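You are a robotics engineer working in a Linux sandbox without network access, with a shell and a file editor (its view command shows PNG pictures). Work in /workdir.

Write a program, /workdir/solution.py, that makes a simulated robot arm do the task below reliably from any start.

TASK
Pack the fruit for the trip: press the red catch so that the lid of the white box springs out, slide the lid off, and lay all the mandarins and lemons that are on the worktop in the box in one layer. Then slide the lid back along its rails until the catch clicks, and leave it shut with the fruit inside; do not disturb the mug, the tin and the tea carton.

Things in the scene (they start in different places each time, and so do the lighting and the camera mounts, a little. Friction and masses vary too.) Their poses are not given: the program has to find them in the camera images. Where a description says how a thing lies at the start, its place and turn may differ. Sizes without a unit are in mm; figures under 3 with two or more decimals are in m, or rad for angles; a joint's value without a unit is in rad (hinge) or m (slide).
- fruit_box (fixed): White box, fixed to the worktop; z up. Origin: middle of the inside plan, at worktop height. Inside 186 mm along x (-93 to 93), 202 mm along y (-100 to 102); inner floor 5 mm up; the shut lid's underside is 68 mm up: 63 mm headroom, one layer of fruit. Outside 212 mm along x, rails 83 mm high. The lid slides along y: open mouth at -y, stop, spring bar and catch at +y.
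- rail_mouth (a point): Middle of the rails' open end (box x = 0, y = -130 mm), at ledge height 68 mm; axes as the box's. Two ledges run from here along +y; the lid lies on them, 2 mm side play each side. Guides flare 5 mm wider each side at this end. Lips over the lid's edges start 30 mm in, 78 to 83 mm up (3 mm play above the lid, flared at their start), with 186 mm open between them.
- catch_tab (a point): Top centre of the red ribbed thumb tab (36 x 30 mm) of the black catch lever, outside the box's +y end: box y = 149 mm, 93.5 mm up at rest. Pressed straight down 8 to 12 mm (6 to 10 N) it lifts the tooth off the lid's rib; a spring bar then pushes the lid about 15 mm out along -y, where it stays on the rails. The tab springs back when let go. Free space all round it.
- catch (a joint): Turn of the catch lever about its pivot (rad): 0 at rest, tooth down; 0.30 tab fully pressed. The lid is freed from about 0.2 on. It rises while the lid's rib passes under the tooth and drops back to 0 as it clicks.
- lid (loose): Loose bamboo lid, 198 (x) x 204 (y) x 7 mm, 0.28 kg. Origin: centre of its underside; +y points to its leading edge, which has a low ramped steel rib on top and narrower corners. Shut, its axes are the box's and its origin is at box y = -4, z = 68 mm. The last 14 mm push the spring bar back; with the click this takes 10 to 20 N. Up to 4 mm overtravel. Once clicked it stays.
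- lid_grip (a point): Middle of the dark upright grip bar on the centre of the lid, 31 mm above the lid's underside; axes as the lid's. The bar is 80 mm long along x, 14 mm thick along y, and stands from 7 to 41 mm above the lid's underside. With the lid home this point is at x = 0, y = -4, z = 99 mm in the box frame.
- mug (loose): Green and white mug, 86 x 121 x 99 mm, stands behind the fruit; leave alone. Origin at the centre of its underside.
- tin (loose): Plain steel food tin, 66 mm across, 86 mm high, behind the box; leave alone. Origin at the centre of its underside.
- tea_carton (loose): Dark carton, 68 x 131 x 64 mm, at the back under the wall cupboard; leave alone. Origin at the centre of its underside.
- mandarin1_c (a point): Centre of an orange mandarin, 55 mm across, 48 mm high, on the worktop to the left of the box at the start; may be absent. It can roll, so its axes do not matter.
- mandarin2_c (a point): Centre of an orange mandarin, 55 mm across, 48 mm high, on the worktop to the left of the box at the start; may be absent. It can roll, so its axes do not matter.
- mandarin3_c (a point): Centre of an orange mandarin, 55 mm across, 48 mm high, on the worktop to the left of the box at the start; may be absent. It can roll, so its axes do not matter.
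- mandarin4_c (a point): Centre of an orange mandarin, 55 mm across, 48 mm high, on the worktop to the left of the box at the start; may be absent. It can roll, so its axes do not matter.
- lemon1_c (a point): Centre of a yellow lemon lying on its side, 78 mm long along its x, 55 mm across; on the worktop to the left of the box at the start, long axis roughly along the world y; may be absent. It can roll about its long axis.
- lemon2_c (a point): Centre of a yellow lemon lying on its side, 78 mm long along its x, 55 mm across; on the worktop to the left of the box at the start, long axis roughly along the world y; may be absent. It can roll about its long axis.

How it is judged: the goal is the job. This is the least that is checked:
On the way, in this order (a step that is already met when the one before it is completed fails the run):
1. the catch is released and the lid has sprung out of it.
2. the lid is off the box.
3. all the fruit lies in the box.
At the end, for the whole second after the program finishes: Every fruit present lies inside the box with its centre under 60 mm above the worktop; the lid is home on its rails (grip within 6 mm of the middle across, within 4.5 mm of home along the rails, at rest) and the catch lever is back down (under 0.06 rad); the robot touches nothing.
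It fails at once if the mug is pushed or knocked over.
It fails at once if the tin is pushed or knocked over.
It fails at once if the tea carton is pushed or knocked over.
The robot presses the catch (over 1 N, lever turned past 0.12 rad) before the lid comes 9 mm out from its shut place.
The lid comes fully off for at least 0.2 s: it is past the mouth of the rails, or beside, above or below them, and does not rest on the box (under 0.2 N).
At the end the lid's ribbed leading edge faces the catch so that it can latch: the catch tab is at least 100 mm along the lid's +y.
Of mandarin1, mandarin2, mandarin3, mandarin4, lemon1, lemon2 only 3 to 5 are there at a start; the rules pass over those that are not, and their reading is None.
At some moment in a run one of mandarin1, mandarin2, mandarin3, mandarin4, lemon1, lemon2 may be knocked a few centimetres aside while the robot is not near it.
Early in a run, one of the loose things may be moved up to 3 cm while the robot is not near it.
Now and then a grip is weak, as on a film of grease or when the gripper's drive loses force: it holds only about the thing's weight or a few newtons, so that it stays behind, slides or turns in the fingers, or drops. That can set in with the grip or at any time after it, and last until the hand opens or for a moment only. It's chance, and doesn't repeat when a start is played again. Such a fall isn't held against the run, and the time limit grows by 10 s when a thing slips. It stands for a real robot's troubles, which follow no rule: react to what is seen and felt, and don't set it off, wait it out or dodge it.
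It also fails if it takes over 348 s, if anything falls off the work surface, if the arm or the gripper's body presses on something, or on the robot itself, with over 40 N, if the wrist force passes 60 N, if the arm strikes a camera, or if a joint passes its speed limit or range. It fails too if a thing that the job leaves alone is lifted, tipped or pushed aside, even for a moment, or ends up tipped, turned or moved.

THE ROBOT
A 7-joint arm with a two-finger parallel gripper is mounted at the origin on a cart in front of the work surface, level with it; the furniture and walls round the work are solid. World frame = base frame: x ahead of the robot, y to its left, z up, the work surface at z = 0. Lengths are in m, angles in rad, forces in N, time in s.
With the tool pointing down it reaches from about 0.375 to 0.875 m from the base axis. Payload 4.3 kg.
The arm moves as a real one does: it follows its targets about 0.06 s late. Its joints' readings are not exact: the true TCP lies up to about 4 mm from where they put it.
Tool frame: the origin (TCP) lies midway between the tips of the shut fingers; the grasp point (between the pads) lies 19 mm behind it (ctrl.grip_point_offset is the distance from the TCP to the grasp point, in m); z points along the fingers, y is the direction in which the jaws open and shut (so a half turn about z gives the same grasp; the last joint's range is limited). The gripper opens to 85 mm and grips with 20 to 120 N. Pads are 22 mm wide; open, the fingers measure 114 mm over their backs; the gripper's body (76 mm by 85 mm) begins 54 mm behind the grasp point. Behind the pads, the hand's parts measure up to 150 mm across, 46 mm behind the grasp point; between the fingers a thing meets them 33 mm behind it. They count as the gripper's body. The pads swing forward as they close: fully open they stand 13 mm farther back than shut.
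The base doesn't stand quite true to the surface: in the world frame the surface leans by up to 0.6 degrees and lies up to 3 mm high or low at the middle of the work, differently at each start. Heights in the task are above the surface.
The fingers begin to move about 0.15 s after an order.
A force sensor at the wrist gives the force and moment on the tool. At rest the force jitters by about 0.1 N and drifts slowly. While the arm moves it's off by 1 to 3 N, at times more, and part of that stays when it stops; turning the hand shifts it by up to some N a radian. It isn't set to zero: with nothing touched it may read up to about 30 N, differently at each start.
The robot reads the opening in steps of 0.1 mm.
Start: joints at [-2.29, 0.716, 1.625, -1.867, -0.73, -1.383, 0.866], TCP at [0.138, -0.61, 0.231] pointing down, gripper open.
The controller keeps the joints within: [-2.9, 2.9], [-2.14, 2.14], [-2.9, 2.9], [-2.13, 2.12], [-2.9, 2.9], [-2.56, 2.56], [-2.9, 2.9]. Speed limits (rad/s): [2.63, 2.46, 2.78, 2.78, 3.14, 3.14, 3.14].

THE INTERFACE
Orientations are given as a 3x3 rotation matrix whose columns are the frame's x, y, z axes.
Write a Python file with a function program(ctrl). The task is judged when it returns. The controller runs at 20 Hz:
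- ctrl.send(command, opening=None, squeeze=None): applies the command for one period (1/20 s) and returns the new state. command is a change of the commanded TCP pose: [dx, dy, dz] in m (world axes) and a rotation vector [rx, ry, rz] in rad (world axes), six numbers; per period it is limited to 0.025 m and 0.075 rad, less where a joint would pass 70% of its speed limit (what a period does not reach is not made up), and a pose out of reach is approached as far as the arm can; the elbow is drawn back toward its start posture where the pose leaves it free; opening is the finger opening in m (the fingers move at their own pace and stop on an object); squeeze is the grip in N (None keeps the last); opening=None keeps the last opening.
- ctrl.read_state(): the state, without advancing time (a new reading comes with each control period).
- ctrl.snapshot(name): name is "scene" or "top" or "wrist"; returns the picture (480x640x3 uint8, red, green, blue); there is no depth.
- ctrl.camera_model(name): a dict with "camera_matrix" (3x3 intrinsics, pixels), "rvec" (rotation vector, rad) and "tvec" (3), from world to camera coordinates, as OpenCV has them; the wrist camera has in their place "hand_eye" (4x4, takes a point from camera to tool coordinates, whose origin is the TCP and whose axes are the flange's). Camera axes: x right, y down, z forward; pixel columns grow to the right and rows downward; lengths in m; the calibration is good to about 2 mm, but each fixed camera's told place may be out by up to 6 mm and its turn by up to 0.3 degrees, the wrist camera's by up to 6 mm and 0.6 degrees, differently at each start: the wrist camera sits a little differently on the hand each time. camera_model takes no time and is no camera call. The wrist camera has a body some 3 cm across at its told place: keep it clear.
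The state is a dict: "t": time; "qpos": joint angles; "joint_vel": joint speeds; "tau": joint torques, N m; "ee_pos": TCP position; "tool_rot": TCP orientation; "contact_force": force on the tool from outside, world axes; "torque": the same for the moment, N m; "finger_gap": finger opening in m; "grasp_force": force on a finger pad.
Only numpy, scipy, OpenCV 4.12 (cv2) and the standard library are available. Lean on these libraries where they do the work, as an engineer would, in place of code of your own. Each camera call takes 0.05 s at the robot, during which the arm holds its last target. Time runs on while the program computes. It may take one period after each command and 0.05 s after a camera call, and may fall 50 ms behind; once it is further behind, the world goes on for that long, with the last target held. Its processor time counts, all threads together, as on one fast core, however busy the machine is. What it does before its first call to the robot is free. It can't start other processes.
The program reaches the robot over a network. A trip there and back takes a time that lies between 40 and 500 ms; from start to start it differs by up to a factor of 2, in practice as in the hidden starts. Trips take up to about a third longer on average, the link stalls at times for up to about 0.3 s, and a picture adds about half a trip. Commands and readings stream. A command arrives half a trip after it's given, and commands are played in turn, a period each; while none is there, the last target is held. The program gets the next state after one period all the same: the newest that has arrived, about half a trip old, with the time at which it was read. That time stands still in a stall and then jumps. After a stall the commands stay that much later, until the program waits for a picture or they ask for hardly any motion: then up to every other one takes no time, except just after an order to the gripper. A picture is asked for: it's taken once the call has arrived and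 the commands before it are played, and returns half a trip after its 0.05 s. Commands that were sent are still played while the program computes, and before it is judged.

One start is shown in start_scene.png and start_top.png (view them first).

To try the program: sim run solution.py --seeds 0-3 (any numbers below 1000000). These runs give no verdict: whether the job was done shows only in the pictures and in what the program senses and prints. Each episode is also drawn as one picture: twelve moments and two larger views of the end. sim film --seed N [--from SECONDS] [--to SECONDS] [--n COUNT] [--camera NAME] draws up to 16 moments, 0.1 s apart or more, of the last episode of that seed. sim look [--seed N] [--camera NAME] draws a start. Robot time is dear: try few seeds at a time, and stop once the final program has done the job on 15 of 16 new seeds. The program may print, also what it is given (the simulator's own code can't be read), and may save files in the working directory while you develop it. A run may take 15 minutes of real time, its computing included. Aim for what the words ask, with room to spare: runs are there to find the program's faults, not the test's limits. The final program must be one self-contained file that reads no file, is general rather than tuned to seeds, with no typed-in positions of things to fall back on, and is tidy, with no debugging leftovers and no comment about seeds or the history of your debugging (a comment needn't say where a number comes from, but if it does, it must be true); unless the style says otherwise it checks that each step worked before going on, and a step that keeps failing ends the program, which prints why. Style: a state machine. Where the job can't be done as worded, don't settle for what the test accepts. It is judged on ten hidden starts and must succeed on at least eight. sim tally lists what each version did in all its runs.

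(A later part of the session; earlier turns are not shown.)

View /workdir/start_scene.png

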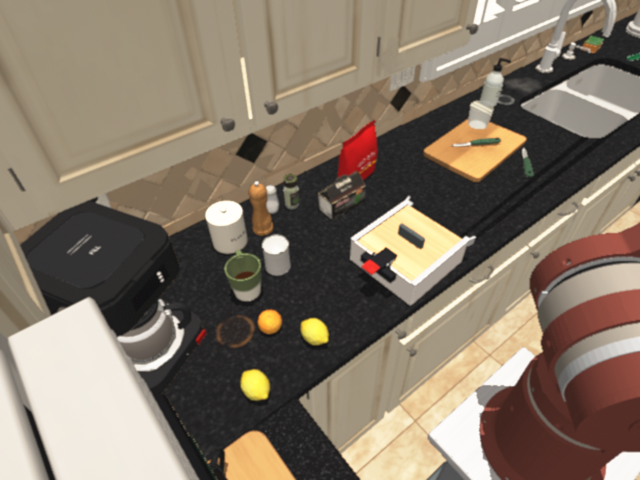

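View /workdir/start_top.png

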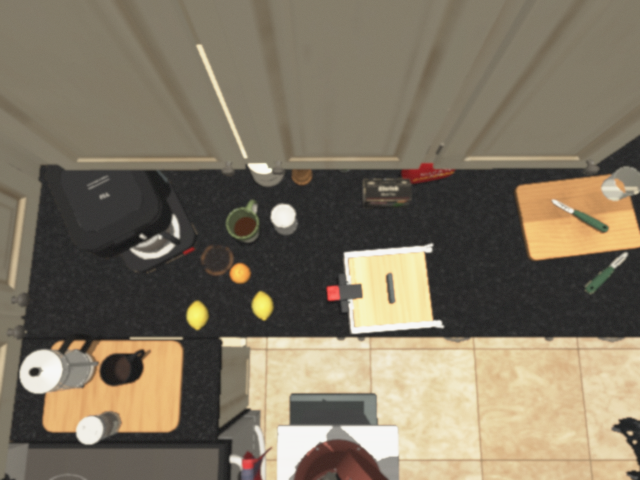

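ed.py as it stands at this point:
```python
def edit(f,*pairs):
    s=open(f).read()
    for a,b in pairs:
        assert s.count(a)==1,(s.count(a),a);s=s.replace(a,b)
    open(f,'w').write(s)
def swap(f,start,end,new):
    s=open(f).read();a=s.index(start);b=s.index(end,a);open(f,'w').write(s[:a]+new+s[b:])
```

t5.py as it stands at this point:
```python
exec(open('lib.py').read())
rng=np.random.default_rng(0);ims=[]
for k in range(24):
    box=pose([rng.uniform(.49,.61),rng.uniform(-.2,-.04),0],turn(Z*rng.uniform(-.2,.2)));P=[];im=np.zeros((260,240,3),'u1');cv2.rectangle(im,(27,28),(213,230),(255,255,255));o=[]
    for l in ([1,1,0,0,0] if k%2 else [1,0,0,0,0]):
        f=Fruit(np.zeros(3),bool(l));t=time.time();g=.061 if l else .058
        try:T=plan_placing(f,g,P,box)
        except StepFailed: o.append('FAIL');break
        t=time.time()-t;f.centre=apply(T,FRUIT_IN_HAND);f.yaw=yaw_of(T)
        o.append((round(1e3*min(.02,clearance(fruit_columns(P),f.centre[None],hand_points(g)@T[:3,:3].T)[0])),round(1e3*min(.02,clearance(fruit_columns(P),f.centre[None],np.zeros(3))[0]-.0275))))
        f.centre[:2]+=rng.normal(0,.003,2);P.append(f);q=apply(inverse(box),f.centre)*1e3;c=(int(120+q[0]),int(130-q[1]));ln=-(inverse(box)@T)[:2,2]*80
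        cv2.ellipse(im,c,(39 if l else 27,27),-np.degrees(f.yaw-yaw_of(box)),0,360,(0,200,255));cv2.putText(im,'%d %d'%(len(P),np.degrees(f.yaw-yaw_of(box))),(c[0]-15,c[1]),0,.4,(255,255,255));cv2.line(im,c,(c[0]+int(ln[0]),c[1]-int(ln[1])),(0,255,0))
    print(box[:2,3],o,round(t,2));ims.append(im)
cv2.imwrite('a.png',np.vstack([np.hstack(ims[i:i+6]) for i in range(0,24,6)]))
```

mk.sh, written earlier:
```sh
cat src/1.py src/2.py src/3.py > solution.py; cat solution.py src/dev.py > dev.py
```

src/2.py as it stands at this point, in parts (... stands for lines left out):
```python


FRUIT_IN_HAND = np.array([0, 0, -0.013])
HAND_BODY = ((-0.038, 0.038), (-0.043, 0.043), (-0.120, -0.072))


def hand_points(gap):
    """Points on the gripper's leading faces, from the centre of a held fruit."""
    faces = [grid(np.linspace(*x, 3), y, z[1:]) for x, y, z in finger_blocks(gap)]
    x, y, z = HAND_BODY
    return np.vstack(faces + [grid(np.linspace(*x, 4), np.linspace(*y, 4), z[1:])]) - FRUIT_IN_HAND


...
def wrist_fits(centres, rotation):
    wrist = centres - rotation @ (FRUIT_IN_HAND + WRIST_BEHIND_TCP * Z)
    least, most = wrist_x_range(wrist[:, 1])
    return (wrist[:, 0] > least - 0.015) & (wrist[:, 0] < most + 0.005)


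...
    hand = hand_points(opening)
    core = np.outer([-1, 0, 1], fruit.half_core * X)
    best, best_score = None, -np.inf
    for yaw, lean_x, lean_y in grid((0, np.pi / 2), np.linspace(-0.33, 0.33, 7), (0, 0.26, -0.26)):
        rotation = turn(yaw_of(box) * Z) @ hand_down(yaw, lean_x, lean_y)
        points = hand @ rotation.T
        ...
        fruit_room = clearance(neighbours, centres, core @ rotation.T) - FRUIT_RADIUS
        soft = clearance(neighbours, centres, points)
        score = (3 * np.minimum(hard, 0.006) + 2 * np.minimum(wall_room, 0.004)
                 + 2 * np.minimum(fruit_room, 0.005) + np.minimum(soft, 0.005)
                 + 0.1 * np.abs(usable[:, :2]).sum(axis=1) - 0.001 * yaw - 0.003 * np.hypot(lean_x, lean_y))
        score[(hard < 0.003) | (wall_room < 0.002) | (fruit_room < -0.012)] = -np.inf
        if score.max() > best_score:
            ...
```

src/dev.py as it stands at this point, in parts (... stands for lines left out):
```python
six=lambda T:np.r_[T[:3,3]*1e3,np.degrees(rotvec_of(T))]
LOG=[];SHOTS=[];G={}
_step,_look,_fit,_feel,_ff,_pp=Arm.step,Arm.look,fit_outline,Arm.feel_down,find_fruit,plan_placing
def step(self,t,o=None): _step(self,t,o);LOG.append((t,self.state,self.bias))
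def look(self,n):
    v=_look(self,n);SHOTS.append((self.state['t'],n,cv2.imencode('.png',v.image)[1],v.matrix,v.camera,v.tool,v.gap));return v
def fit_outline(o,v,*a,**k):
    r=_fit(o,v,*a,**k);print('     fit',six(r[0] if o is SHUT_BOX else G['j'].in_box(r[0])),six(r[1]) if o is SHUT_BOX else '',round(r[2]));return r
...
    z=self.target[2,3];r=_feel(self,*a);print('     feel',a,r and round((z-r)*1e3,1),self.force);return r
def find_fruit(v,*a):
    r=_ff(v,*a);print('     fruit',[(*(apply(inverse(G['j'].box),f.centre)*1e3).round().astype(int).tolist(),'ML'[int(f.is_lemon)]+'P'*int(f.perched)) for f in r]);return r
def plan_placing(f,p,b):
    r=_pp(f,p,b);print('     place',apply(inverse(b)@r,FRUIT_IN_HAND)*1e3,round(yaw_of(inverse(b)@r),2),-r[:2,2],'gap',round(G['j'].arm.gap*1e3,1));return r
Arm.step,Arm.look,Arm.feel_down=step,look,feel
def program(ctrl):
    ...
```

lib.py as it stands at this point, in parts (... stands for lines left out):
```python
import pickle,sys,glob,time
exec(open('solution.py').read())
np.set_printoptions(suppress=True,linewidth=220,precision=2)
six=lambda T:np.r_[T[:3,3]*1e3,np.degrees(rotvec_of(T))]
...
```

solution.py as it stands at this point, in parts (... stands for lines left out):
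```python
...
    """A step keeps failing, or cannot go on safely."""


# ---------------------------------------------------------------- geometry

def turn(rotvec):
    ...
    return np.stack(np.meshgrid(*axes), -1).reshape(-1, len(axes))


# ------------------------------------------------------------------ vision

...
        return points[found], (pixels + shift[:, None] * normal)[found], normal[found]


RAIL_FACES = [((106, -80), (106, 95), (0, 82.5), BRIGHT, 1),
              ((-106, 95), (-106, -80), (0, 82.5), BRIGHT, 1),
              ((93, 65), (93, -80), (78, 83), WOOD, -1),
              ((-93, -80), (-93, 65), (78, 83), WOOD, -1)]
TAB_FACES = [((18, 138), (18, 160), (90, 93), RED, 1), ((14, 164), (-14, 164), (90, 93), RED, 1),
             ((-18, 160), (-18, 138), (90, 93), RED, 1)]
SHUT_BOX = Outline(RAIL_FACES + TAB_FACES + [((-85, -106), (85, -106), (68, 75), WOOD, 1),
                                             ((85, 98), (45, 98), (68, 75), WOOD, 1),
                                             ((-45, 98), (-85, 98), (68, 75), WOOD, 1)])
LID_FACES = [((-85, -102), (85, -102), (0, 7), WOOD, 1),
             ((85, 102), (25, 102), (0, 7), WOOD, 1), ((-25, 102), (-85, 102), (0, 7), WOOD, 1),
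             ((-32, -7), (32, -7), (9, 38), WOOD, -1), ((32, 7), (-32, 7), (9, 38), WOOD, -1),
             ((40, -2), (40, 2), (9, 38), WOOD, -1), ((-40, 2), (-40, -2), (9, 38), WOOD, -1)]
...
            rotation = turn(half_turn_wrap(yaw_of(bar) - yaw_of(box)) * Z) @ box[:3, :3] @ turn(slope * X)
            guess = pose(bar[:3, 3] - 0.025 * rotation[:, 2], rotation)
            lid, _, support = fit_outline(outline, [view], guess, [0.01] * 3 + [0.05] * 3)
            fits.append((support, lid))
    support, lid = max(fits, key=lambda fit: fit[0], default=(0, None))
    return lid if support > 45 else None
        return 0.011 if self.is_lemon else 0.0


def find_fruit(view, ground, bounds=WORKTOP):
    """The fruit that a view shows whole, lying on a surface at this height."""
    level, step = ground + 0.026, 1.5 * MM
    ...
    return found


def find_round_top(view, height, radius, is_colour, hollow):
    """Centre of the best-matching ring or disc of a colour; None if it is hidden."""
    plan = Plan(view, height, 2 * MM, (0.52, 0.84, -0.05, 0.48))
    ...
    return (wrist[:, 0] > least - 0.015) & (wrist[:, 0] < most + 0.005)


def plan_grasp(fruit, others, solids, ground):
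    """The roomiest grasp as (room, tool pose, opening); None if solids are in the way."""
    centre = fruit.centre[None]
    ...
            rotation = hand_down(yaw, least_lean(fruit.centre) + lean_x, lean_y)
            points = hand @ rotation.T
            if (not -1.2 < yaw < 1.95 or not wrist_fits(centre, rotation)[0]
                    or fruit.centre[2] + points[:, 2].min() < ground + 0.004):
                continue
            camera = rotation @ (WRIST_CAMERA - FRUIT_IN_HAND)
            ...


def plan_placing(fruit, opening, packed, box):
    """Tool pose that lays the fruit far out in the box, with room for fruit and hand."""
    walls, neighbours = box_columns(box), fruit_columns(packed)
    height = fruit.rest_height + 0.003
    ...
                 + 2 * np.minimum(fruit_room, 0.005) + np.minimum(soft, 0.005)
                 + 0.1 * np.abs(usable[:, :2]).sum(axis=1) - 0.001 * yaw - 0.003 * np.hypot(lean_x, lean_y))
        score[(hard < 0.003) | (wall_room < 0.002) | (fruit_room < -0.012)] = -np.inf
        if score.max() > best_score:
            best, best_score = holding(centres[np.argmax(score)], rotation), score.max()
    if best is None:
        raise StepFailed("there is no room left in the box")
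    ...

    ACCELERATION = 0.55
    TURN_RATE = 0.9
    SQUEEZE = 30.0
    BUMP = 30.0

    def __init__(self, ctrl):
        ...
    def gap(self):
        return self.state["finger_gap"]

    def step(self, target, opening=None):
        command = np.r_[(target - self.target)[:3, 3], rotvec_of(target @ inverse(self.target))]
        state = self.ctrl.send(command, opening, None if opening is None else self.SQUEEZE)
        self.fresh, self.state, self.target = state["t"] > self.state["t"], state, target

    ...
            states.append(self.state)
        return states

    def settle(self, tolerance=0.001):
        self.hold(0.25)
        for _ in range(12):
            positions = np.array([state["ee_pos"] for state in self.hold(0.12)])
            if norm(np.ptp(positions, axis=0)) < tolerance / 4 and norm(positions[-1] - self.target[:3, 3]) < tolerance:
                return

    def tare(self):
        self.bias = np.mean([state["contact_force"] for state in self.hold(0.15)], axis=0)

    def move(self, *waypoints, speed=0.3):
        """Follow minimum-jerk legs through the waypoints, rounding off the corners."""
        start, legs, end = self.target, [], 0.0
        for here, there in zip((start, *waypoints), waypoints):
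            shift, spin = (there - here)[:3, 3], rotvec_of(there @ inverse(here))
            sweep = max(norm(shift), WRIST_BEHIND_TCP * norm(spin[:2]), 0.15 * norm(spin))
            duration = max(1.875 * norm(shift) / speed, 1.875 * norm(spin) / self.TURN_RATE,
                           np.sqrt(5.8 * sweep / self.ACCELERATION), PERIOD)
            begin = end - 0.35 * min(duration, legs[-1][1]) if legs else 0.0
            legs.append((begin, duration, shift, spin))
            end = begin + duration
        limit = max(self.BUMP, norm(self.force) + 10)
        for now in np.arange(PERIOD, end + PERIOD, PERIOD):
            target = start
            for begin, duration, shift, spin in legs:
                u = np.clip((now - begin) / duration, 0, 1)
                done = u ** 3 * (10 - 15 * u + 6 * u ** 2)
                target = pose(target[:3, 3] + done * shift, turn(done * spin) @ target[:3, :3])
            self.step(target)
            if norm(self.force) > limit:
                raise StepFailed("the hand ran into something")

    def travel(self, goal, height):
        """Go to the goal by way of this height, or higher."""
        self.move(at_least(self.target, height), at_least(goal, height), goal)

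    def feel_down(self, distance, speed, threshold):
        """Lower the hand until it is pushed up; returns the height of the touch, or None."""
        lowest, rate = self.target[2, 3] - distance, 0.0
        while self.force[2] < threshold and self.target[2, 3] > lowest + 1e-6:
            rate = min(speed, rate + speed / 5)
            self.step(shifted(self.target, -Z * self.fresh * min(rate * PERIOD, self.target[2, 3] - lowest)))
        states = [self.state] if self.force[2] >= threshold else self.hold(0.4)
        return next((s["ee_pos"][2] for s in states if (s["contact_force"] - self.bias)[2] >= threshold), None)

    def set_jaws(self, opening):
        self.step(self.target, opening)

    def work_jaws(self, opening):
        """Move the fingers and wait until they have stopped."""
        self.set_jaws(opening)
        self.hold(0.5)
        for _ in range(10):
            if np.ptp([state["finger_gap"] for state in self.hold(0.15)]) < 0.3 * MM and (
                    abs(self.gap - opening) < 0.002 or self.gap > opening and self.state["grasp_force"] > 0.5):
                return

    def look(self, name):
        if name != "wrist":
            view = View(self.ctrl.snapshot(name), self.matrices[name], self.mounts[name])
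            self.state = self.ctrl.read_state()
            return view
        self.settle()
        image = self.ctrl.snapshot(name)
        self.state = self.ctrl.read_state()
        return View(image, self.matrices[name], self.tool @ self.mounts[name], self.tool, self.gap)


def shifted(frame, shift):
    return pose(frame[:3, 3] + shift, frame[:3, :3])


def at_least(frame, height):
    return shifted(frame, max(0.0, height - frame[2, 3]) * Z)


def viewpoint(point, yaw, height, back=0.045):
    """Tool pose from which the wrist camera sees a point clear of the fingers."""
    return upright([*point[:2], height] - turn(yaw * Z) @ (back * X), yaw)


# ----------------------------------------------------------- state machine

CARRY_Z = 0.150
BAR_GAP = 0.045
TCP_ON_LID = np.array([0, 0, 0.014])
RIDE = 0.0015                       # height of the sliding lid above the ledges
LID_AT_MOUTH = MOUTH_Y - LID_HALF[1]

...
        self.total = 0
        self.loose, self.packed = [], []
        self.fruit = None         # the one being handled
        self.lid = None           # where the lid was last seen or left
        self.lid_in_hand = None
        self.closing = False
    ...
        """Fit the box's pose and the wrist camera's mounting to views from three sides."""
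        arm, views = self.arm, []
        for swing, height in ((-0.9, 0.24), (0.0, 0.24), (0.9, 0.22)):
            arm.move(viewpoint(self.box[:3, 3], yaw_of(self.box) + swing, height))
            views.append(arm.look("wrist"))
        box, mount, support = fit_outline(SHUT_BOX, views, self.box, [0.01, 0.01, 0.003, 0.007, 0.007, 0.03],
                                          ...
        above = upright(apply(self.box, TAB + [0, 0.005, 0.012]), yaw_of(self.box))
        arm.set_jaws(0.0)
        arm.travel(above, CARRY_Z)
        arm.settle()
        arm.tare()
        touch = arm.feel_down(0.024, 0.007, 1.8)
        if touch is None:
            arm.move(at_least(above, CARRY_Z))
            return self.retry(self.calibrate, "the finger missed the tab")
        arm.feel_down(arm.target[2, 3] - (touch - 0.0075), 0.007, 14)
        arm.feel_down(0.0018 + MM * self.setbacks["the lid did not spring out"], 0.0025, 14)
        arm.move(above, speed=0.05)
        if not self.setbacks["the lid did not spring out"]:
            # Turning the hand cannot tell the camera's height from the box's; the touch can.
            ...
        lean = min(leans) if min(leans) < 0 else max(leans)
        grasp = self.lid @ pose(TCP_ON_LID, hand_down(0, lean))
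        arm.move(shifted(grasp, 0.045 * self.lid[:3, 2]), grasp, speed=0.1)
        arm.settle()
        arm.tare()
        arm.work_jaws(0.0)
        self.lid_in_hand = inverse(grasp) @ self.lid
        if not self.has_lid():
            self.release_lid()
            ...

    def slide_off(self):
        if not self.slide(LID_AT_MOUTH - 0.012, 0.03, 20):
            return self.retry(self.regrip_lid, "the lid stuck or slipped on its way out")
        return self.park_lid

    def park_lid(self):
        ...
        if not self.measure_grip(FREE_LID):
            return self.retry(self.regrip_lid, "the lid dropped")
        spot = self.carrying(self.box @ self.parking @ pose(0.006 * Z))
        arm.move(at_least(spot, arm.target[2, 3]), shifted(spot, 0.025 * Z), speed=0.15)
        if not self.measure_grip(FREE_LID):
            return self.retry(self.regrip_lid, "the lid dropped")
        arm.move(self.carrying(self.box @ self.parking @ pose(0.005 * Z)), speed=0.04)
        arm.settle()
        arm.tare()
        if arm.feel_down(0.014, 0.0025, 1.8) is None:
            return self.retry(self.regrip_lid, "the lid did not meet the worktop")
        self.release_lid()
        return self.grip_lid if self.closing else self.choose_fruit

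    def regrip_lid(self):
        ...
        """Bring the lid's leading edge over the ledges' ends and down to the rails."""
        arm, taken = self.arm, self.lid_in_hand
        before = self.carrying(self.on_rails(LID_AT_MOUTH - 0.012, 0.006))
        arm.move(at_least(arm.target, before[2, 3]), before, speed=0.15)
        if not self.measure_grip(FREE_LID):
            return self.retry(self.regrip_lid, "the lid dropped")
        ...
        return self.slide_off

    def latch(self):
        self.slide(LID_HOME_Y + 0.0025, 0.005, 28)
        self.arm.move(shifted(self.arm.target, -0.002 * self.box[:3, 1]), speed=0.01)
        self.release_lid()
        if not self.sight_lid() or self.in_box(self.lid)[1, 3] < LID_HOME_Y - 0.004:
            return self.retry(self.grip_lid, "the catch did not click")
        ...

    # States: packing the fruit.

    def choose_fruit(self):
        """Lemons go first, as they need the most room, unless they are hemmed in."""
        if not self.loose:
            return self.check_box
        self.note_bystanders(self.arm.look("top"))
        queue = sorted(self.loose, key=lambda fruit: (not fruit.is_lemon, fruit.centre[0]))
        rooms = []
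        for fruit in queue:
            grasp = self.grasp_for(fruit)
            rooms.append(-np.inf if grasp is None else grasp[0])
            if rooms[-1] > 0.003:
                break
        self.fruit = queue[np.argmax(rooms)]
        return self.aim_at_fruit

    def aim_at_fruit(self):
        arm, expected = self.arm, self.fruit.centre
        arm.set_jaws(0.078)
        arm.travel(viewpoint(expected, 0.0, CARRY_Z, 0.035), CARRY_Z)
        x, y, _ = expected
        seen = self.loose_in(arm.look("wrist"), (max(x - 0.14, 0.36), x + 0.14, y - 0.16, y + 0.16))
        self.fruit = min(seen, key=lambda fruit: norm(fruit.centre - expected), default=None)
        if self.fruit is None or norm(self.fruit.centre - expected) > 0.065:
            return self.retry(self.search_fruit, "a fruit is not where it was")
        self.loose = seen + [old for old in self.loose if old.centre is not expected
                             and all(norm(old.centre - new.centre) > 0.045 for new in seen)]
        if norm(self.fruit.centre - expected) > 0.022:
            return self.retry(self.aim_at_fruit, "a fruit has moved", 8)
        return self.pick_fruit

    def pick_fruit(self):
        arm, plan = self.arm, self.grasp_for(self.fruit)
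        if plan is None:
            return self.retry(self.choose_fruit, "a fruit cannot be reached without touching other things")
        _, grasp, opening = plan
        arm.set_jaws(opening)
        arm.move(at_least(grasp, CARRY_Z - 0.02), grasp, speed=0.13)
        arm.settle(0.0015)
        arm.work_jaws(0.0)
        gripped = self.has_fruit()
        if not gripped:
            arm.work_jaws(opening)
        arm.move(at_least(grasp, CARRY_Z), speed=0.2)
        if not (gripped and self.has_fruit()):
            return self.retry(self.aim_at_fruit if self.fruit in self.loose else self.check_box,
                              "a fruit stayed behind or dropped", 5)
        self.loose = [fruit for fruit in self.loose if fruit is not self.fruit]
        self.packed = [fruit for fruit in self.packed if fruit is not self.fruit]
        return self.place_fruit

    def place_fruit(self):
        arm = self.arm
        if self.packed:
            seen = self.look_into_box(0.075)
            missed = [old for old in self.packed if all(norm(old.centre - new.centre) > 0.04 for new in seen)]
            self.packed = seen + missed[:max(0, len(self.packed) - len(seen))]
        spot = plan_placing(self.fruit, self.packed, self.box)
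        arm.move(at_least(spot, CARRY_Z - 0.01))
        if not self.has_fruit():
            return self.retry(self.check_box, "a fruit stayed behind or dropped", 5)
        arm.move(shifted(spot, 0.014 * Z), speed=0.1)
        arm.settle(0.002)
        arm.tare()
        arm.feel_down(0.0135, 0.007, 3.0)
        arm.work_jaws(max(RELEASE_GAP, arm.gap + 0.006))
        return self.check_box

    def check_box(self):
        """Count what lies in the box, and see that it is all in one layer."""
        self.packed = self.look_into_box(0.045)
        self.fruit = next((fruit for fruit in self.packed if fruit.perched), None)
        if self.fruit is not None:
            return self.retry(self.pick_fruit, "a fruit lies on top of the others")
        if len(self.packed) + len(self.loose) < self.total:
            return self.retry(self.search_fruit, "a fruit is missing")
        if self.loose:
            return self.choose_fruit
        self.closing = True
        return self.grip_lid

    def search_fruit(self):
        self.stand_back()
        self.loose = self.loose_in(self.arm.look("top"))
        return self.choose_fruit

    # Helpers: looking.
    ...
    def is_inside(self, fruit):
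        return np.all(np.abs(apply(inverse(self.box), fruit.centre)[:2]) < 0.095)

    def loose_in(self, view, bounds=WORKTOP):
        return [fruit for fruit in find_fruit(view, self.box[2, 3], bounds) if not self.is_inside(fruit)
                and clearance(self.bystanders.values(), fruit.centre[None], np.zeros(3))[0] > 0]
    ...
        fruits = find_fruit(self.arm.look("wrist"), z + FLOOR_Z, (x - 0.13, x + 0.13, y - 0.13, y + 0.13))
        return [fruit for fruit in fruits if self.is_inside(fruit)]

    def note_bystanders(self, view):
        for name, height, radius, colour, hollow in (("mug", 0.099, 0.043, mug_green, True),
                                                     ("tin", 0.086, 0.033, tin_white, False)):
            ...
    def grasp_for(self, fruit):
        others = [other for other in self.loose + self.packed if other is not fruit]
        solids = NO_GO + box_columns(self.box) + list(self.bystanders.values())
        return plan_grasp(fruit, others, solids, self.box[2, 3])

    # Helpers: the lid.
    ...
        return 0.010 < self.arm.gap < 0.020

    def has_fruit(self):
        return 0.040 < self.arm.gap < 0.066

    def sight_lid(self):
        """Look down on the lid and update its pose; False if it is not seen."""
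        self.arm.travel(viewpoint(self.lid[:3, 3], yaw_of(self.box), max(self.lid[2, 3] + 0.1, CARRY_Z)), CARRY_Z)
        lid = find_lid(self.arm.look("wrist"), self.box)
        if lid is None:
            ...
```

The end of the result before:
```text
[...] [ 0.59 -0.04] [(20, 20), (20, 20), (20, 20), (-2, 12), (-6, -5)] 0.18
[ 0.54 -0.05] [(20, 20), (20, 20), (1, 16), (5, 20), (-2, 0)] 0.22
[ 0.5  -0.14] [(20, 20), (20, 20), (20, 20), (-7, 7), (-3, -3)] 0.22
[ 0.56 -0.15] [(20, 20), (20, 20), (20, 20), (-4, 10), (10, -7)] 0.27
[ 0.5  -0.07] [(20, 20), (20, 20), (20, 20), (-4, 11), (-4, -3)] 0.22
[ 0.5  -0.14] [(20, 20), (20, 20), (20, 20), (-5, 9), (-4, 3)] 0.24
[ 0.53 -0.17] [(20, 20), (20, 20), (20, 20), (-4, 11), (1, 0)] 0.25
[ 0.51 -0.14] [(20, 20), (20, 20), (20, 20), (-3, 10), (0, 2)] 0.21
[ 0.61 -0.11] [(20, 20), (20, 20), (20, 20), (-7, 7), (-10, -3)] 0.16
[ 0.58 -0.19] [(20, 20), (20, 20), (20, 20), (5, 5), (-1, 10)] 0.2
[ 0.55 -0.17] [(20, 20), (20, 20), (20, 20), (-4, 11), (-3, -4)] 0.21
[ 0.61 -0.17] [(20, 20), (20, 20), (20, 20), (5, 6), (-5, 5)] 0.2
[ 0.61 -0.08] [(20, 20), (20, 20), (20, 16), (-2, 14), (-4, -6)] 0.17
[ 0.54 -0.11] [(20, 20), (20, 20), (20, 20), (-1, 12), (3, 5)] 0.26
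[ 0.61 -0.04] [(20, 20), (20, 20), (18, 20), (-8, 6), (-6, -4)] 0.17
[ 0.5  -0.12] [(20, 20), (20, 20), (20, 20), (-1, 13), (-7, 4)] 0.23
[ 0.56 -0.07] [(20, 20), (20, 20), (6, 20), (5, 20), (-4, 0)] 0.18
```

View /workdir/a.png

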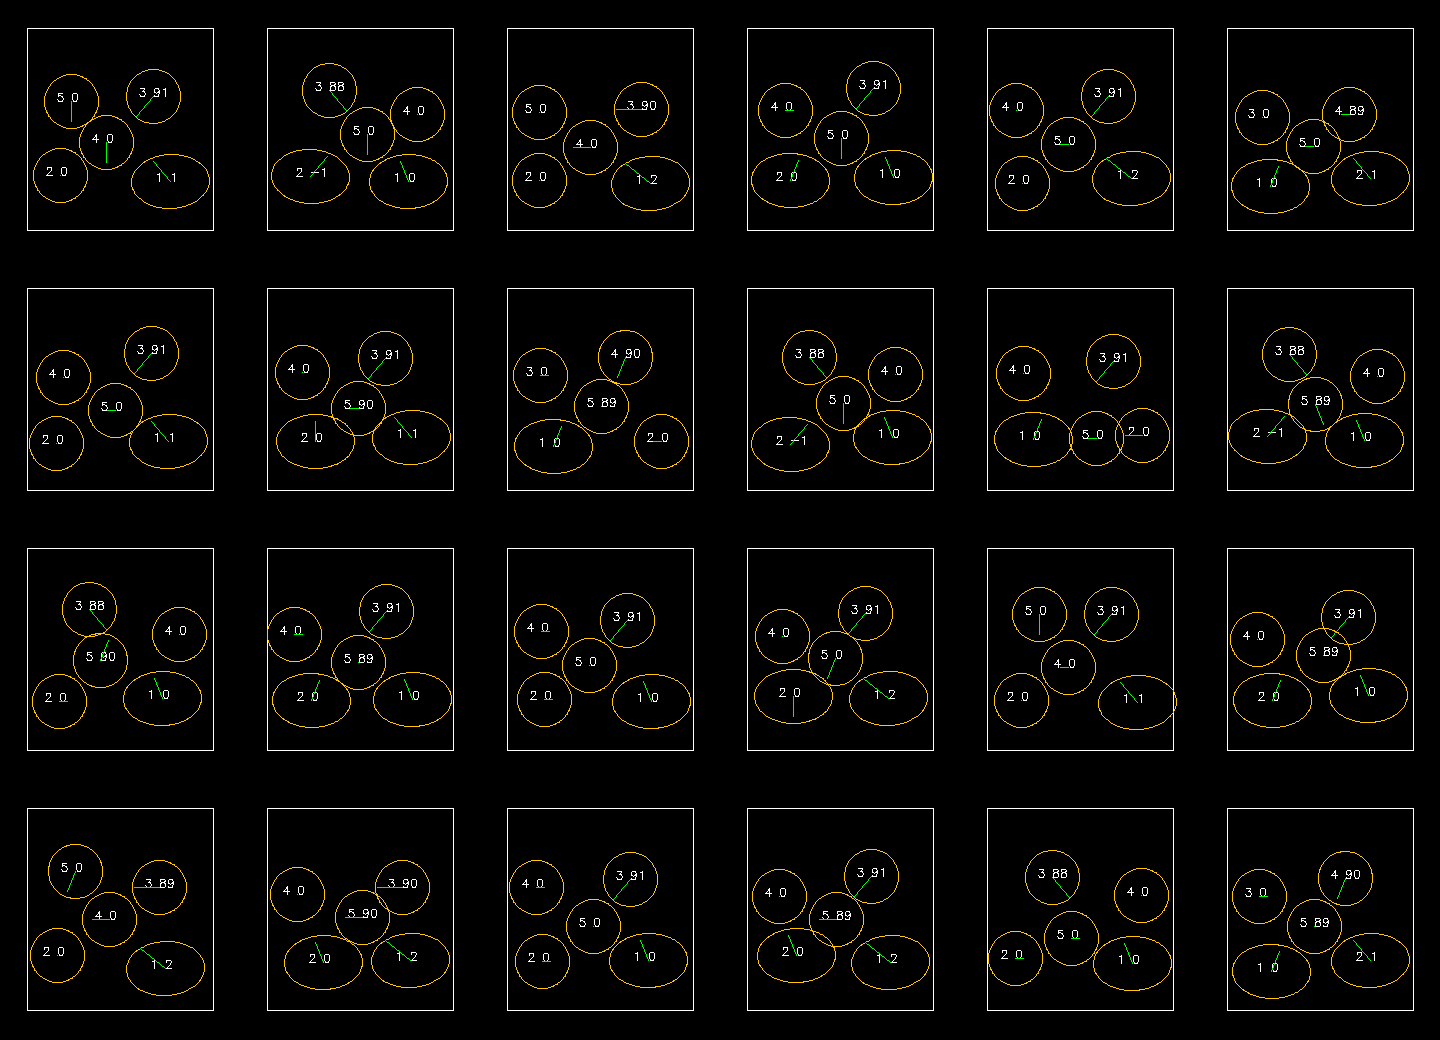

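```bash
cd /workdir; python3 - <<'E'
from ed import *
edit('src/2.py',("HAND_BODY = ((-0.038, 0.038), (-0.043, 0.043), (-0.120, -0.072))\n",""),
("""    x, y, z = HAND_BODY
    return np.vstack(faces + [grid(np.linspace(*x, 4), np.linspace(*y, 4), z[1:])]) - FRUIT_IN_HAND""",
"""    body = [grid((-half, half), np.linspace(-0.043, 0.043, 4), [z]) for half, z in ((0.025, -0.072), (0.038, -0.088))]
    return np.vstack(faces + body) - FRUIT_IN_HAND"""),
("grid((0, np.pi / 2), np.l","grid((0, -0.4, 0.4, -0.8, 0.8, 1.57), np.l"),
("0.1 * np.abs(usable[:, :2]).sum(axis=1) - 0.001 * yaw","np.abs(usable) @ [0.08, 0.12, 0] - 0.001 * abs(yaw)"),("least - 0.015","least - 0.025"),
("np.minimum(soft, 0.005)","2 * np.minimum(soft, 0.004)"))
E
sh mk.sh; python3 t5.py
```

View /workdir/a.png

```text
[ 0.57 -0.16] [(20, 20), (20, 20), (5, 20), (9, 20), (3, 5)] 0.7
[ 0.49 -0.08] [(20, 20), (20, 20), (3, 20), (14, 20), (3, 1)] 0.59
[ 0.61 -0.04] [(20, 20), (20, 20), (5, 20), (17, 20), (7, -3)] 0.53
[ 0.53 -0.11] [(20, 20), (20, 20), (14, 20), (9, 20), (2, 2)] 0.61
[ 0.6  -0.19] [(20, 20), (20, 20), (9, 20), (7, 20), (0, 4)] 0.57
[ 0.57 -0.17] [(20, 20), (20, 20), (4, 20), (16, 20), (-1, 4)] 0.67
[ 0.58 -0.12] [(20, 20), (20, 20), (5, 20), (9, 20), (7, 6)] 0.6
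[ 0.59 -0.04] [(20, 20), (20, 20), (6, 20), (5, 20), (-3, -1)] 0.37
[ 0.54 -0.05] [(20, 20), (20, 20), (7, 20), (5, 20), (5, 7)] 0.68
[ 0.5  -0.14] [(20, 20), (20, 20), (13, 20), (6, 20), (-1, 0)] 0.58
[ 0.56 -0.15] [(20, 20), (20, 20), (5, 20), (8, 20), (4, 5)] 0.62
[ 0.5  -0.07] [(20, 20), (20, 20), (11, 20), (8, 20), (-1, -3)] 0.48
[ 0.5  -0.14] [(20, 20), (20, 20), (6, 20), (7, 20), (3, 6)] 0.77
[ 0.53 -0.17] [(20, 20), (20, 20), (14, 20), (8, 20), (1, 0)] 0.82
[ 0.51 -0.14] [(20, 20), (20, 20), (4, 20), (14, 20), (3, 6)] 1.1
[ 0.61 -0.11] [(20, 20), (20, 20), (7, 20), (9, 20), (-2, 0)] 0.49
[ 0.58 -0.19] [(20, 20), (20, 20), (6, 20), (4, 20), (4, 6)] 0.8
[ 0.55 -0.17] [(20, 20), (20, 20), (12, 20), (4, 20), (-2, -1)] 0.7
[ 0.61 -0.17] [(20, 20), (20, 20), (6, 20), (20, 19), (3, 2)] 0.65
[ 0.61 -0.08] [(20, 20), (20, 20), (9, 20), (12, 18), (-3, -3)] 0.54
[ 0.54 -0.11] [(20, 20), (20, 20), (4, 20), (8, 20), (8, 6)] 0.83
[ 0.61 -0.04] [(20, 20), (20, 20), (4, 20), (12, 20), (0, 0)] 0.52
[ 0.5  -0.12] [(20, 20), (20, 20), (7, 20), (5, 20), (5, 6)] 0.9
[ 0.56 -0.07] [(20, 20), (20, 20), (8, 20), (17, 20), (5, 6)] 0.66
```

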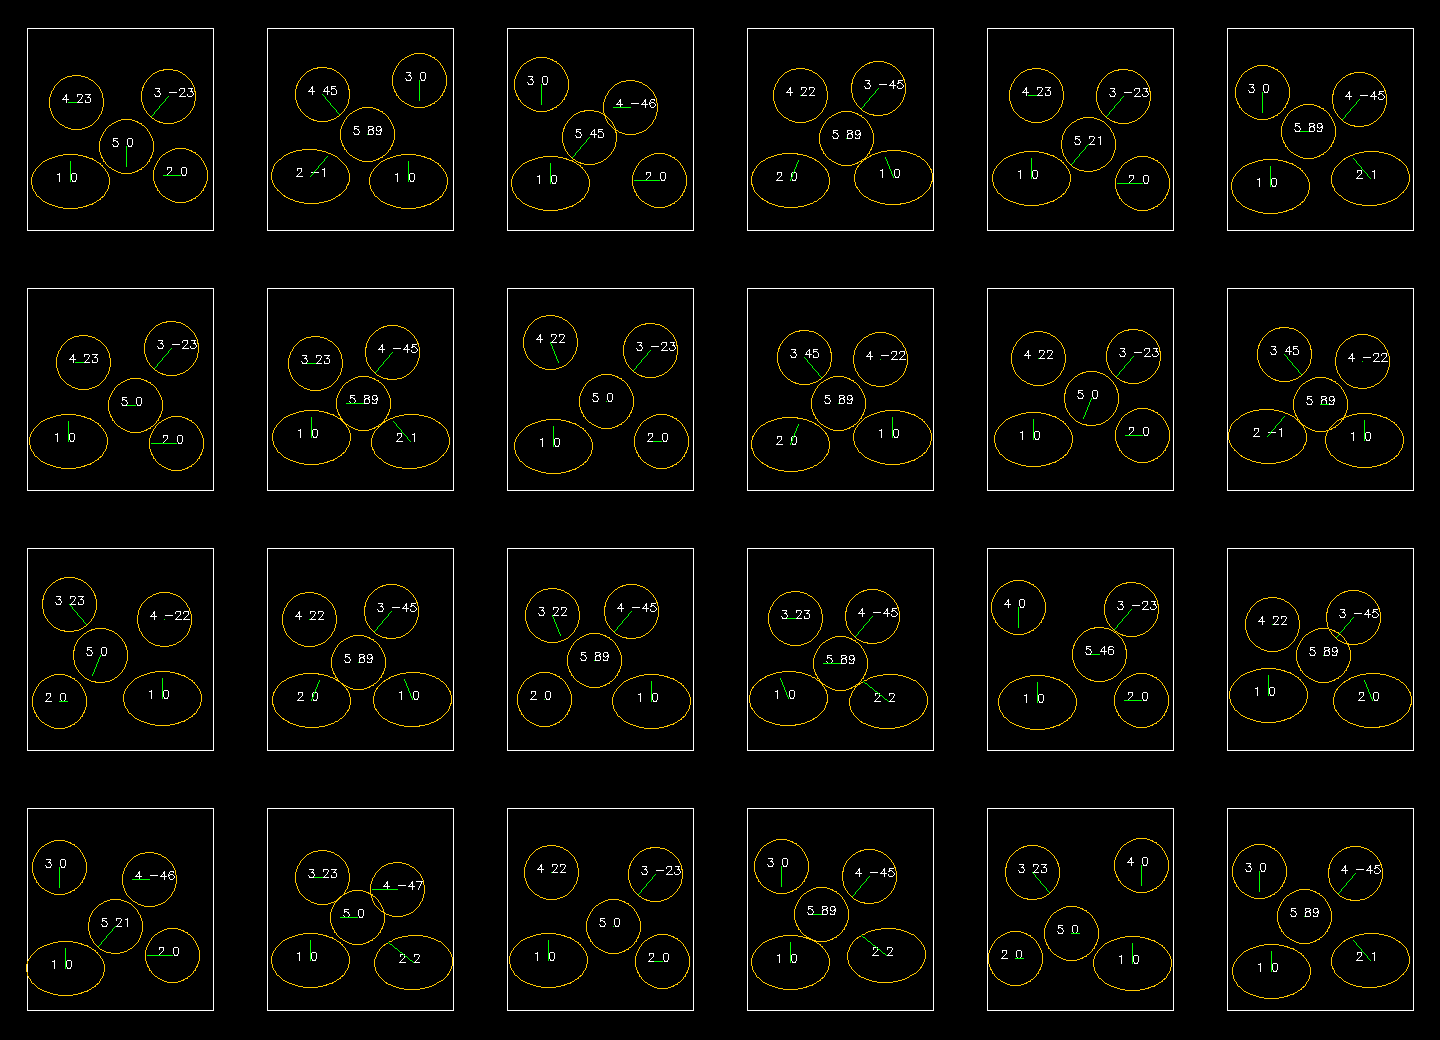

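```bash
cd /workdir; python3 - <<'E'
from ed import *
s=open('src/1.py').read().replace('(68, 75), WOOD','(69.5, 73.3), WOOD').replace('(0, 7), WOOD','(1.5, 5.3), WOOD').replace("RAIL_FACES = [","# Heights are those of the silhouettes, which on rounded edges lie a little below the top.\nRAIL_FACES = [");open('src/1.py','w').write(s)
edit('src/2.py',("            fits.append((support, lid))","            if abs(apply(inverse(box), lid[:3, 3])[2] - height) < 0.018:\n                fits.append((support, lid))"))
swap('src/2.py','def find_fruit(','def find_round_top','''def fruit_mask(plan, glare):
    """Orange and yellow patches; with `glare`, small washed-out ones on them too."""
    warm = (plan.hue > 8) & (plan.hue < 36)
    mask = warm & (plan.sat > 112) & (plan.val > 45)
    if glare:
        patches = ndimage.label(warm & ~mask & (plan.sat > 30) & (plan.val > 235))[0]
        small = np.bincount(patches.ravel()) * plan.step ** 2 < 0.0025
        mask = ndimage.binary_propagation(opened(mask, 2), mask=mask | small[patches])
    return opened(cv2.morphologyEx(mask.astype(np.uint8), cv2.MORPH_CLOSE, disc(1)), 5)


def find_fruit(view, ground, bounds=WORKTOP, glare=False):
    """The fruit that a view shows whole, lying on the xy plane of the pose `ground`."""
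    plan = Plan(view, ground[2, 3] + 0.026, 1.5 * MM, bounds)
    mask = fruit_mask(plan, glare)
    depth = cv2.distanceTransform(mask, cv2.DIST_L2, cv2.DIST_MASK_PRECISE) * plan.step
    patches = ndimage.label(mask)[0]
    mask = (mask > 0) & ~np.isin(patches, patches[depth > 0.045])  # not boards and the like
    points, ridge, hues = plan.points[mask], ndimage.gaussian_filter(depth, 1.5)[mask], plan.hue[mask]
    clear = ndimage.binary_erosion(plan.seen, iterations=4)[mask]
    peaks = []
    while ridge.size and ridge.max() > 0.017:
        peaks.append(points[np.argmax(ridge)])
        ridge[norm(points - peaks[-1]) < 0.040] = 0
    if not peaks:
        return []
    owner = np.argmin(norm(points[:, None] - np.array(peaks)), axis=1)
    found = []
    for i, peak in enumerate(peaks):
        own = (owner == i) & (norm(points - peak) < 0.042)
        if clear[own].mean() < 0.88 or np.median(hues[own]) < 12:
            continue
        yaw, (along, across) = principal_axes(points[own])
        fruit = Fruit(points[own].mean(axis=0), np.percentile(hues[own], 15) > 19 and along > 1.13 * across, yaw)
        # From close above, a fruit that looks too wide is nearer than the ground allows.
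        sight = view.camera[:3, 3] - fruit.centre
        nearer = 1 - (0.0275 if fruit.is_lemon else 0.026) / (2 * across)
        fruit.perched = view.tool is not None and nearer * sight[2] > 0.020
        if not fruit.perched:
            nearer = (fruit.rest_height - apply(inverse(ground), fruit.centre)[2]) / sight[2]
        fruit.centre += nearer * sight
        found.append(fruit)
    return found


''')
edit('src/2.py',("def plan_grasp(fruit, others, solids, ground):","def plan_grasp(fruit, others, solids):"),("or fruit.centre[2] + points[:, 2].min() < ground + 0.004","or fruit.rest_height + points[:, 2].min() < 0.005"),
('''"""Tool pose that lays the fruit far out in the box, with room for fruit and hand."""''','''"""Where to lay the fruit, corners first: (room to the other fruit, tool pose)."""'''),
("""        if score.max() > best_score:
            best, best_score = holding(centres[np.argmax(score)], rotation), score.max()""","""        i = np.argmax(score)
        if score[i] > best_score:
            best, best_score = (min(fruit_room[i], soft[i]), holding(centres[i], rotation)), score[i]"""))

edit('src/3.py',("    SQUEEZE = 30.0\n","    FOLD_RATE = 0.08  # near its base, the arm draws the wrist in by swinging the elbow\n"),
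("def step(self, target, opening=None):","def step(self, target, opening=None, squeeze=None):"),("None if opening is None else self.SQUEEZE","squeeze"))
swap('src/3.py','    def settle(','    def look(','''    def settle(self, tolerance=0.001):
        """Wait until the arm rests at its target, or make good what it fell short."""
        self.hold(0.15)
        for _ in range(9):
            positions = np.array([state["ee_pos"] for state in self.hold(0.11)])
            still = norm(np.ptp(positions, axis=0)) < tolerance / 3
            if still and norm(positions[-1] - self.target[:3, 3]) < tolerance:
                return
        if still and norm(self.force) < 5:
            goal, self.target = self.target, self.tool
            self.move(goal, speed=0.03)
            self.hold(0.6)

    def tare(self):
        self.bias = np.mean([state["contact_force"] for state in self.hold(0.1)], axis=0)

    def duration(self, here, there, speed):
        shift, spin = (there - here)[:3, 3], rotvec_of(there @ inverse(here))
        wrists = np.linspace(apply(here, -WRIST_BEHIND_TCP * Z), apply(there, -WRIST_BEHIND_TCP * Z), 10)
        folding = np.abs(np.diff(np.minimum(norm(wrists - SHOULDER), 0.62))).sum()
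        sweep = max(norm(shift), norm(wrists[-1] - wrists[0]), 0.15 * norm(spin))
        return max(1.875 * max(norm(shift) / speed, norm(spin) / self.TURN_RATE, folding / self.FOLD_RATE),
                   np.sqrt(5.8 * sweep / self.ACCELERATION), PERIOD)

    def move(self, *waypoints, speed=0.3, as_long_as=lambda: True):
        """Follow minimum-jerk legs through the waypoints, rounding off the corners.

        Returns False, where it is, as soon as the condition no longer holds.
        """
        start, legs, end = self.target, [], 0.0
        for here, there in zip((start, *waypoints), waypoints):
            duration = self.duration(here, there, speed)
            begin = end - 0.35 * min(duration, legs[-1][1]) if legs else 0.0
            legs.append((begin, duration, (there - here)[:3, 3], rotvec_of(there @ inverse(here))))
            end = begin + duration
        limit = max(self.BUMP, norm(self.force) + 15)
        for now in np.arange(PERIOD, end + PERIOD, PERIOD):
            if not as_long_as():
                return False
            target = start
            for begin, duration, shift, spin in legs:
                u = np.clip((now - begin) / duration, 0, 1)
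                done = u ** 3 * (10 - 15 * u + 6 * u ** 2)
                target = pose(target[:3, 3] + done * shift, turn(done * spin) @ target[:3, :3])
            self.step(target)
            if norm(self.force) > limit:
                raise StepFailed("the hand ran into something")
        return True

    def travel(self, goal, height):
        """Go to the goal by way of this height, or higher."""
        self.move(at_least(self.target, height), at_least(goal, height), goal)

    def feel_down(self, distance, speeds, threshold):
        """Lower the hand, slowing from the first speed to the second, until it is pushed up.

        Returns the height of the touch, to which the hand goes back, or None.
        """
        lowest, rate, deadline = self.target[2, 3] - distance, 0.0, self.state["t"] + 0.35
        while self.force[2] < threshold:
            left = self.target[2, 3] - lowest
            if left > 1e-6:
                deadline = self.state["t"] + 0.35
            elif self.state["t"] > deadline:
                return None
            rate = min(np.interp(left, (0, distance), speeds[::-1]), rate + 0.002)
            self.step(shifted(self.target, -Z * self.fresh * np.clip(left, 0, rate * PERIOD)))
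        touch = self.tool[2, 3]
        for target in np.linspace(self.target, at_least(self.target, touch), 4)[1:]:
            self.step(target)
        return touch

    def set_jaws(self, opening, squeeze=None):
        self.step(self.target, opening, squeeze)

    def work_jaws(self, opening, squeeze=None):
        """Move the fingers and wait until they have stopped."""
        self.set_jaws(opening, squeeze)
        self.hold(0.3)
        for _ in range(14):
            still = np.ptp([state["finger_gap"] for state in self.hold(0.11)]) < 0.3 * MM
            if still and (abs(self.gap - opening) < 0.002 or self.gap > opening and self.state["grasp_force"] > 0.2):
                return

''')
edit('src/3.py',("BUMP = 30.0","BUMP = 40.0"))
swap('src/3.py','def viewpoint(','# ------------------------------------------------------',
'''def viewpoint(point, yaw, height, ahead=0.04):
    """Tool pose at a height, with a point this far ahead of its axis: in the camera's clear view."""
    aim = point - turn(yaw * Z) @ (ahead * X)
    wrist_x = np.clip(aim[0], *wrist_x_range(aim[1]))
    lean = np.arctan2(wrist_x - aim[0], height - aim[2] + WRIST_BEHIND_TCP)
    return pose(aim + (height - aim[2]) * (Z + np.tan(lean) * X), hand_down(yaw, lean))


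''')
edit('src/3.py',("BAR_GAP = 0.045\n","BAR_GAP = 0.045\nLID_SQUEEZE, FRUIT_SQUEEZE = 30.0, 20.0\n"),
("viewpoint(self.box[:3, 3], yaw_of(self.box) + swing, height)","viewpoint(apply(self.box, LEDGE_Z * Z), yaw_of(self.box) + swing, height)"),
("arm.feel_down(0.024, 0.007, 1.8)","arm.feel_down(0.024, (0.007, 0.007), 1.8)"),
("""        arm.feel_down(arm.target[2, 3] - (touch - 0.0075), 0.007, 14)
        arm.feel_down(0.0018 + MM * self.setbacks["the lid did not spring out"], 0.0025, 14)
""","""        arm.feel_down(0.0095 + MM * self.setbacks["the lid did not spring out"], (0.010, 0.002), 14)
"""),
("        arm.work_jaws(0.0)\n        self.lid_in_hand","        arm.work_jaws(0.0, LID_SQUEEZE)\n        self.lid_in_hand"),
("""on its way out")
        return self.park_lid""","""on its way out")
        return self.offer_lid if self.closing else self.park_lid"""),
("shifted(spot, 0.025 * Z), speed=0.15)","shifted(spot, 0.025 * Z), speed=0.12, as_long_as=self.has_lid)"),
("pose(0.005 * Z)), speed=0.04)","pose(0.004 * Z)), speed=0.04, as_long_as=self.has_lid)"),
("arm.feel_down(0.014, 0.0025, 1.8)","arm.feel_down(0.012, (0.0025, 0.0025), 1.8)"),
("self.grip_lid if self.closing else self.choose_fruit","self.grip_lid if self.closing else self.check_box"),
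("before, speed=0.15)","before, speed=0.12, as_long_as=self.has_lid)"),
("""        self.slide(LID_HOME_Y + 0.0025, 0.005, 28)
        self.arm.move(shifted(self.arm.target, -0.002 * self.box[:3, 1]), speed=0.01)
""","""        \"\"\"Push the lid into its overtravel, let go, and see whether it stays.\"\"\"
        self.slide(LID_HOME_Y + 0.007, 0.006, 24)
        self.arm.move(shifted(self.arm.target, -0.003 * self.box[:3, 1]), speed=0.01)
"""),
("plan_grasp(fruit, others, solids, self.box[2, 3])","plan_grasp(fruit, others, solids)"),
("        return 0.040 < self.arm.gap < 0.066","        return max(0.042, self.fruit_width - 0.004) < self.arm.gap < 0.066"),
("        self.lid = None  ","        self.fruit_width = 0.0\n        self.lid = None  "),
("max(self.lid[2, 3] + 0.1, CARRY_Z)), CARRY_Z)","CARRY_Z + 0.02), CARRY_Z)"),
("""        arm.settle()
        return True

    def release_lid""","""        arm.hold(0.4)
        return True

    def release_lid"""),
)
swap('src/3.py','    def choose_fruit(','    def search_fruit(','''    def choose_fruit(self):
        """Lemons go first, as they need the most room, unless they are hemmed in."""
        view = self.arm.look("top")
        self.note_bystanders(view)
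        seen = self.loose_in(view)
        if len(seen) >= len(self.loose):
            self.loose = seen
        queue = sorted(self.loose, key=lambda fruit: (not fruit.is_lemon, fruit.centre[0]))
        rooms = []
        for fruit in queue:
            grasp = self.grasp_for(fruit)
            rooms.append(-np.inf if grasp is None else grasp[0])
            if rooms[-1] > 0.003:
                break
        self.fruit = queue[np.argmax(rooms)]
        return self.aim_at_fruit

    def aim_at_fruit(self):
        arm, expected = self.arm, self.fruit.centre
        arm.set_jaws(0.078)
        arm.travel(viewpoint(expected, 0.0, CARRY_Z, 0.03), CARRY_Z)
        x, y, _ = expected
        bounds = (max(x - 0.14, 0.36), x + 0.14, y - 0.16, y + 0.16)
        seen = self.loose_in(arm.look("wrist", 0.002), bounds, glare=True)
        self.fruit = min(seen, key=lambda fruit: norm(fruit.centre - expected), default=None)
        if self.fruit is None:
            return self.retry(self.search_fruit, "a fruit is not where it was")
        self.loose = updated(self.loose, seen)
        if norm(self.fruit.centre - expected) > 0.022:
            return self.retry(self.aim_at_fruit, "a fruit has moved", 8)
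        return self.pick_fruit

    def pick_fruit(self):
        arm, plan = self.arm, self.grasp_for(self.fruit)
        again = self.choose_fruit if self.fruit in self.loose else self.check_box
        if plan is None:
            return self.retry(again, "a fruit cannot be reached without touching other things")
        _, grasp, opening = plan
        arm.set_jaws(opening)
        arm.move(at_least(grasp, CARRY_Z - 0.02), grasp, speed=0.13)
        arm.settle(0.002)
        arm.work_jaws(0.0, FRUIT_SQUEEZE)
        self.fruit_width = arm.gap
        gripped = self.has_fruit()
        if not gripped:
            arm.work_jaws(opening)
        arm.move(at_least(grasp, CARRY_Z), speed=0.18)
        if not (gripped and self.has_fruit()):
            return self.retry(again, "a fruit stayed behind or dropped", 5)
        self.loose = [fruit for fruit in self.loose if fruit is not self.fruit]
        self.packed = [fruit for fruit in self.packed if fruit is not self.fruit]
        return self.place_fruit

    def place_fruit(self):
        arm = self.arm
        if self.packed:
            self.packed = updated(self.packed, self.look_into_box(0.21, 0.06))
        opening = self.fruit_width + 0.007
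        room, spot = plan_placing(self.fruit, opening, self.packed, self.box)
        by_feel = 0.012 if room > 0.002 else 0.035
        arm.move(at_least(spot, CARRY_Z - 0.02))
        if not arm.move(shifted(spot, by_feel * Z), speed=0.08, as_long_as=self.has_fruit):
            return self.retry(self.check_box, "a fruit stayed behind or dropped", 5)
        arm.settle(0.002)
        arm.tare()
        arm.feel_down(by_feel, (0.008, 0.004), 3.0)
        arm.work_jaws(opening)
        return self.check_box

    def check_box(self):
        """Count what lies in the box, and see that it is all in one layer."""
        self.packed = self.look_into_box(0.18, 0.04)
        self.fruit = next((fruit for fruit in self.packed if fruit.perched), None)
        if self.fruit is not None:
            return self.retry(self.pick_fruit, "a fruit lies on top of the others")
        if len(self.packed) + len(self.loose) < self.total:
            return self.retry(self.search_fruit, "a fruit is missing")
        if self.loose:
            return self.choose_fruit
        self.closing = True
        return self.grip_lid

''')
edit('src/3.py',("""        self.loose = self.loose_in(self.arm.look("top"))
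        return self.choose_fruit""","""        self.loose = self.loose_in(self.arm.look("top"))
        return self.choose_fruit if self.loose else self.check_box"""),("def look(self, name):","def look(self, name, tolerance=0.001):"),("        self.settle()\n        image","        self.settle(tolerance)\n        image"))
swap('src/3.py','    def loose_in(','    def note_bystanders','''    def loose_in(self, view, bounds=WORKTOP, glare=False):
        return [fruit for fruit in find_fruit(view, self.box, bounds, glare) if not self.is_inside(fruit)
                and clearance(self.bystanders.values(), fruit.centre[None], np.zeros(3))[0] > 0]

    def look_into_box(self, height, ahead):
        floor = self.box @ pose(FLOOR_Z * Z)
        x, y, _ = floor[:3, 3]
        self.arm.travel(viewpoint(floor[:3, 3], yaw_of(floor), height, ahead), CARRY_Z - 0.02)
        fruits = find_fruit(self.arm.look("wrist", 0.002), floor, (x - 0.13, x + 0.13, y - 0.13, y + 0.13))
        return [fruit for fruit in fruits if self.is_inside(fruit)]

''')
edit('src/2.py',("def find_round_top(",'''def updated(known, seen):
    """The fruit just seen, and as many of the known ones as the view must have missed."""
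    distance = lambda old: min((norm(old.centre - new.centre) for new in seen), default=1.0)
    return seen + sorted(known, key=distance)[len(seen):]


def find_round_top('''))
edit('src/dev.py',("def step(self,t,o=None): _step(self,t,o)","def step(self,t,*o): _step(self,t,*o)"),("def look(self,n):\n    v=_look(self,n)","def look(self,n,*a):\n    v=_look(self,n,*a)"),
("def plan_placing(f,p,b):\n    r=_pp(f,p,b);","def plan_placing(f,o,p,b):\n    m,r=_pp(f,o,p,b);"),("round(G['j'].arm.gap*1e3,1));return r","round(G['j'].arm.gap*1e3,1),'room',round(m*1e3));return m,r"))
E
sh mk.sh; cat > t6.py <<'E'
exec(open('lib.py').read().replace("exec(open('solution.py').read())","exec(open('solution.py').read().replace('        if not fruit.perched:','        fruit.dbg=(round(nearer*sight[2]*1e3),round(along/across,2),np.percentile(hues[own],[15,50]),round(clear[own].mean(),2))\\n        if not fruit.perched:'))"))
for k in sys.argv[1:]:
  d=load(k);B=d['box']
  for t,n,v in d['V']:
    if n=='wrist':
        over=abs(apply(inverse(B),v.tool[:3,3])[1])<.1
        F=find_fruit(v,B@pose(FLOOR_Z*Z*over),WORKTOP,not over)
        if F:print(round(t,1),*['\n     %s %s %s'%((apply(inverse(B),f.centre)*1e3).round(),'ML'[int(f.is_lemon)],' '.join(map(str,f.dbg))) for f in F])
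E
python3 t6.py 535414; python3 -c "
exec(open('lib.py').read())
d=load(535414);W=[v for t,n,v in d['V'] if n=='wrist'][:3];b=find_box(d['V'][0][2])
B,mo,n=fit_outline(SHUT_BOX,W,b,[.01,.01,.003,.007,.007,.03],[.003]*3+[.006]*3,(24,12,6,3));print(six(B),six(mo),n)
for v in W:
    v.camera=v.camera@mo;b,_,n=fit_outline(SHUT_BOX,[v],B,[.01]*6);print(six(inverse(B)@b),n)
"
```

```text
54.5 
     [-109.  487.   24.] M 17 1.03 [14. 15.] 1.0 
     [-87. 544.  24.] M 17 1.02 [14. 15.] 1.0
74.9 
     [-45. -58.  29.] M 4 1.07 [14. 15.] 1.0
80.6 
     [-109.  487.   24.] M 18 1.01 [14. 15.] 1.0
93.9 
     [-45. -58.  29.] M 4 1.05 [14. 15.] 1.0
104.7 
     [-45. -58.  29.] M 4 1.07 [14. 15.] 1.0 
     [ 52. -47.  29.] M 5 1.04 [14. 15.] 1.0
125.0 
     [  6. 339.  24.] M 18 1.01 [21. 23.] 1.0
134.6 
     [-45. -57.  29.] M 8 1.03 [14. 15.] 1.0 
     [ 50. -47.  29.] M -7 1.1 [14. 15.] 0.89
150.8 
     [-45. -58.  29.] M 3 1.07 [14. 15.] 1.0 
     [-21.   9.  29.] M 6 1.02 [14. 15.] 1.0 
     [ 52. -47.  29.] M 4 1.04 [14. 15.] 1.0
154.8 
     [  43. -362.   96.] M 70 1.18 [15. 16.] 0.89
[ 560.58 -168.23    0.19   -0.03   -0.87    2.  ] [-1.32  2.46  0.69  0.41  0.13  0.  ] 150.0
[ 0.29 -0.13  0.15  0.05 -0.12  0.03] 159.0
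[-0.63 -0.41 -0.59 -0.39  0.01  0.06] 147.0
[ 0.24  0.38  0.18  0.14 -0.06 -0.12] 154.0
```

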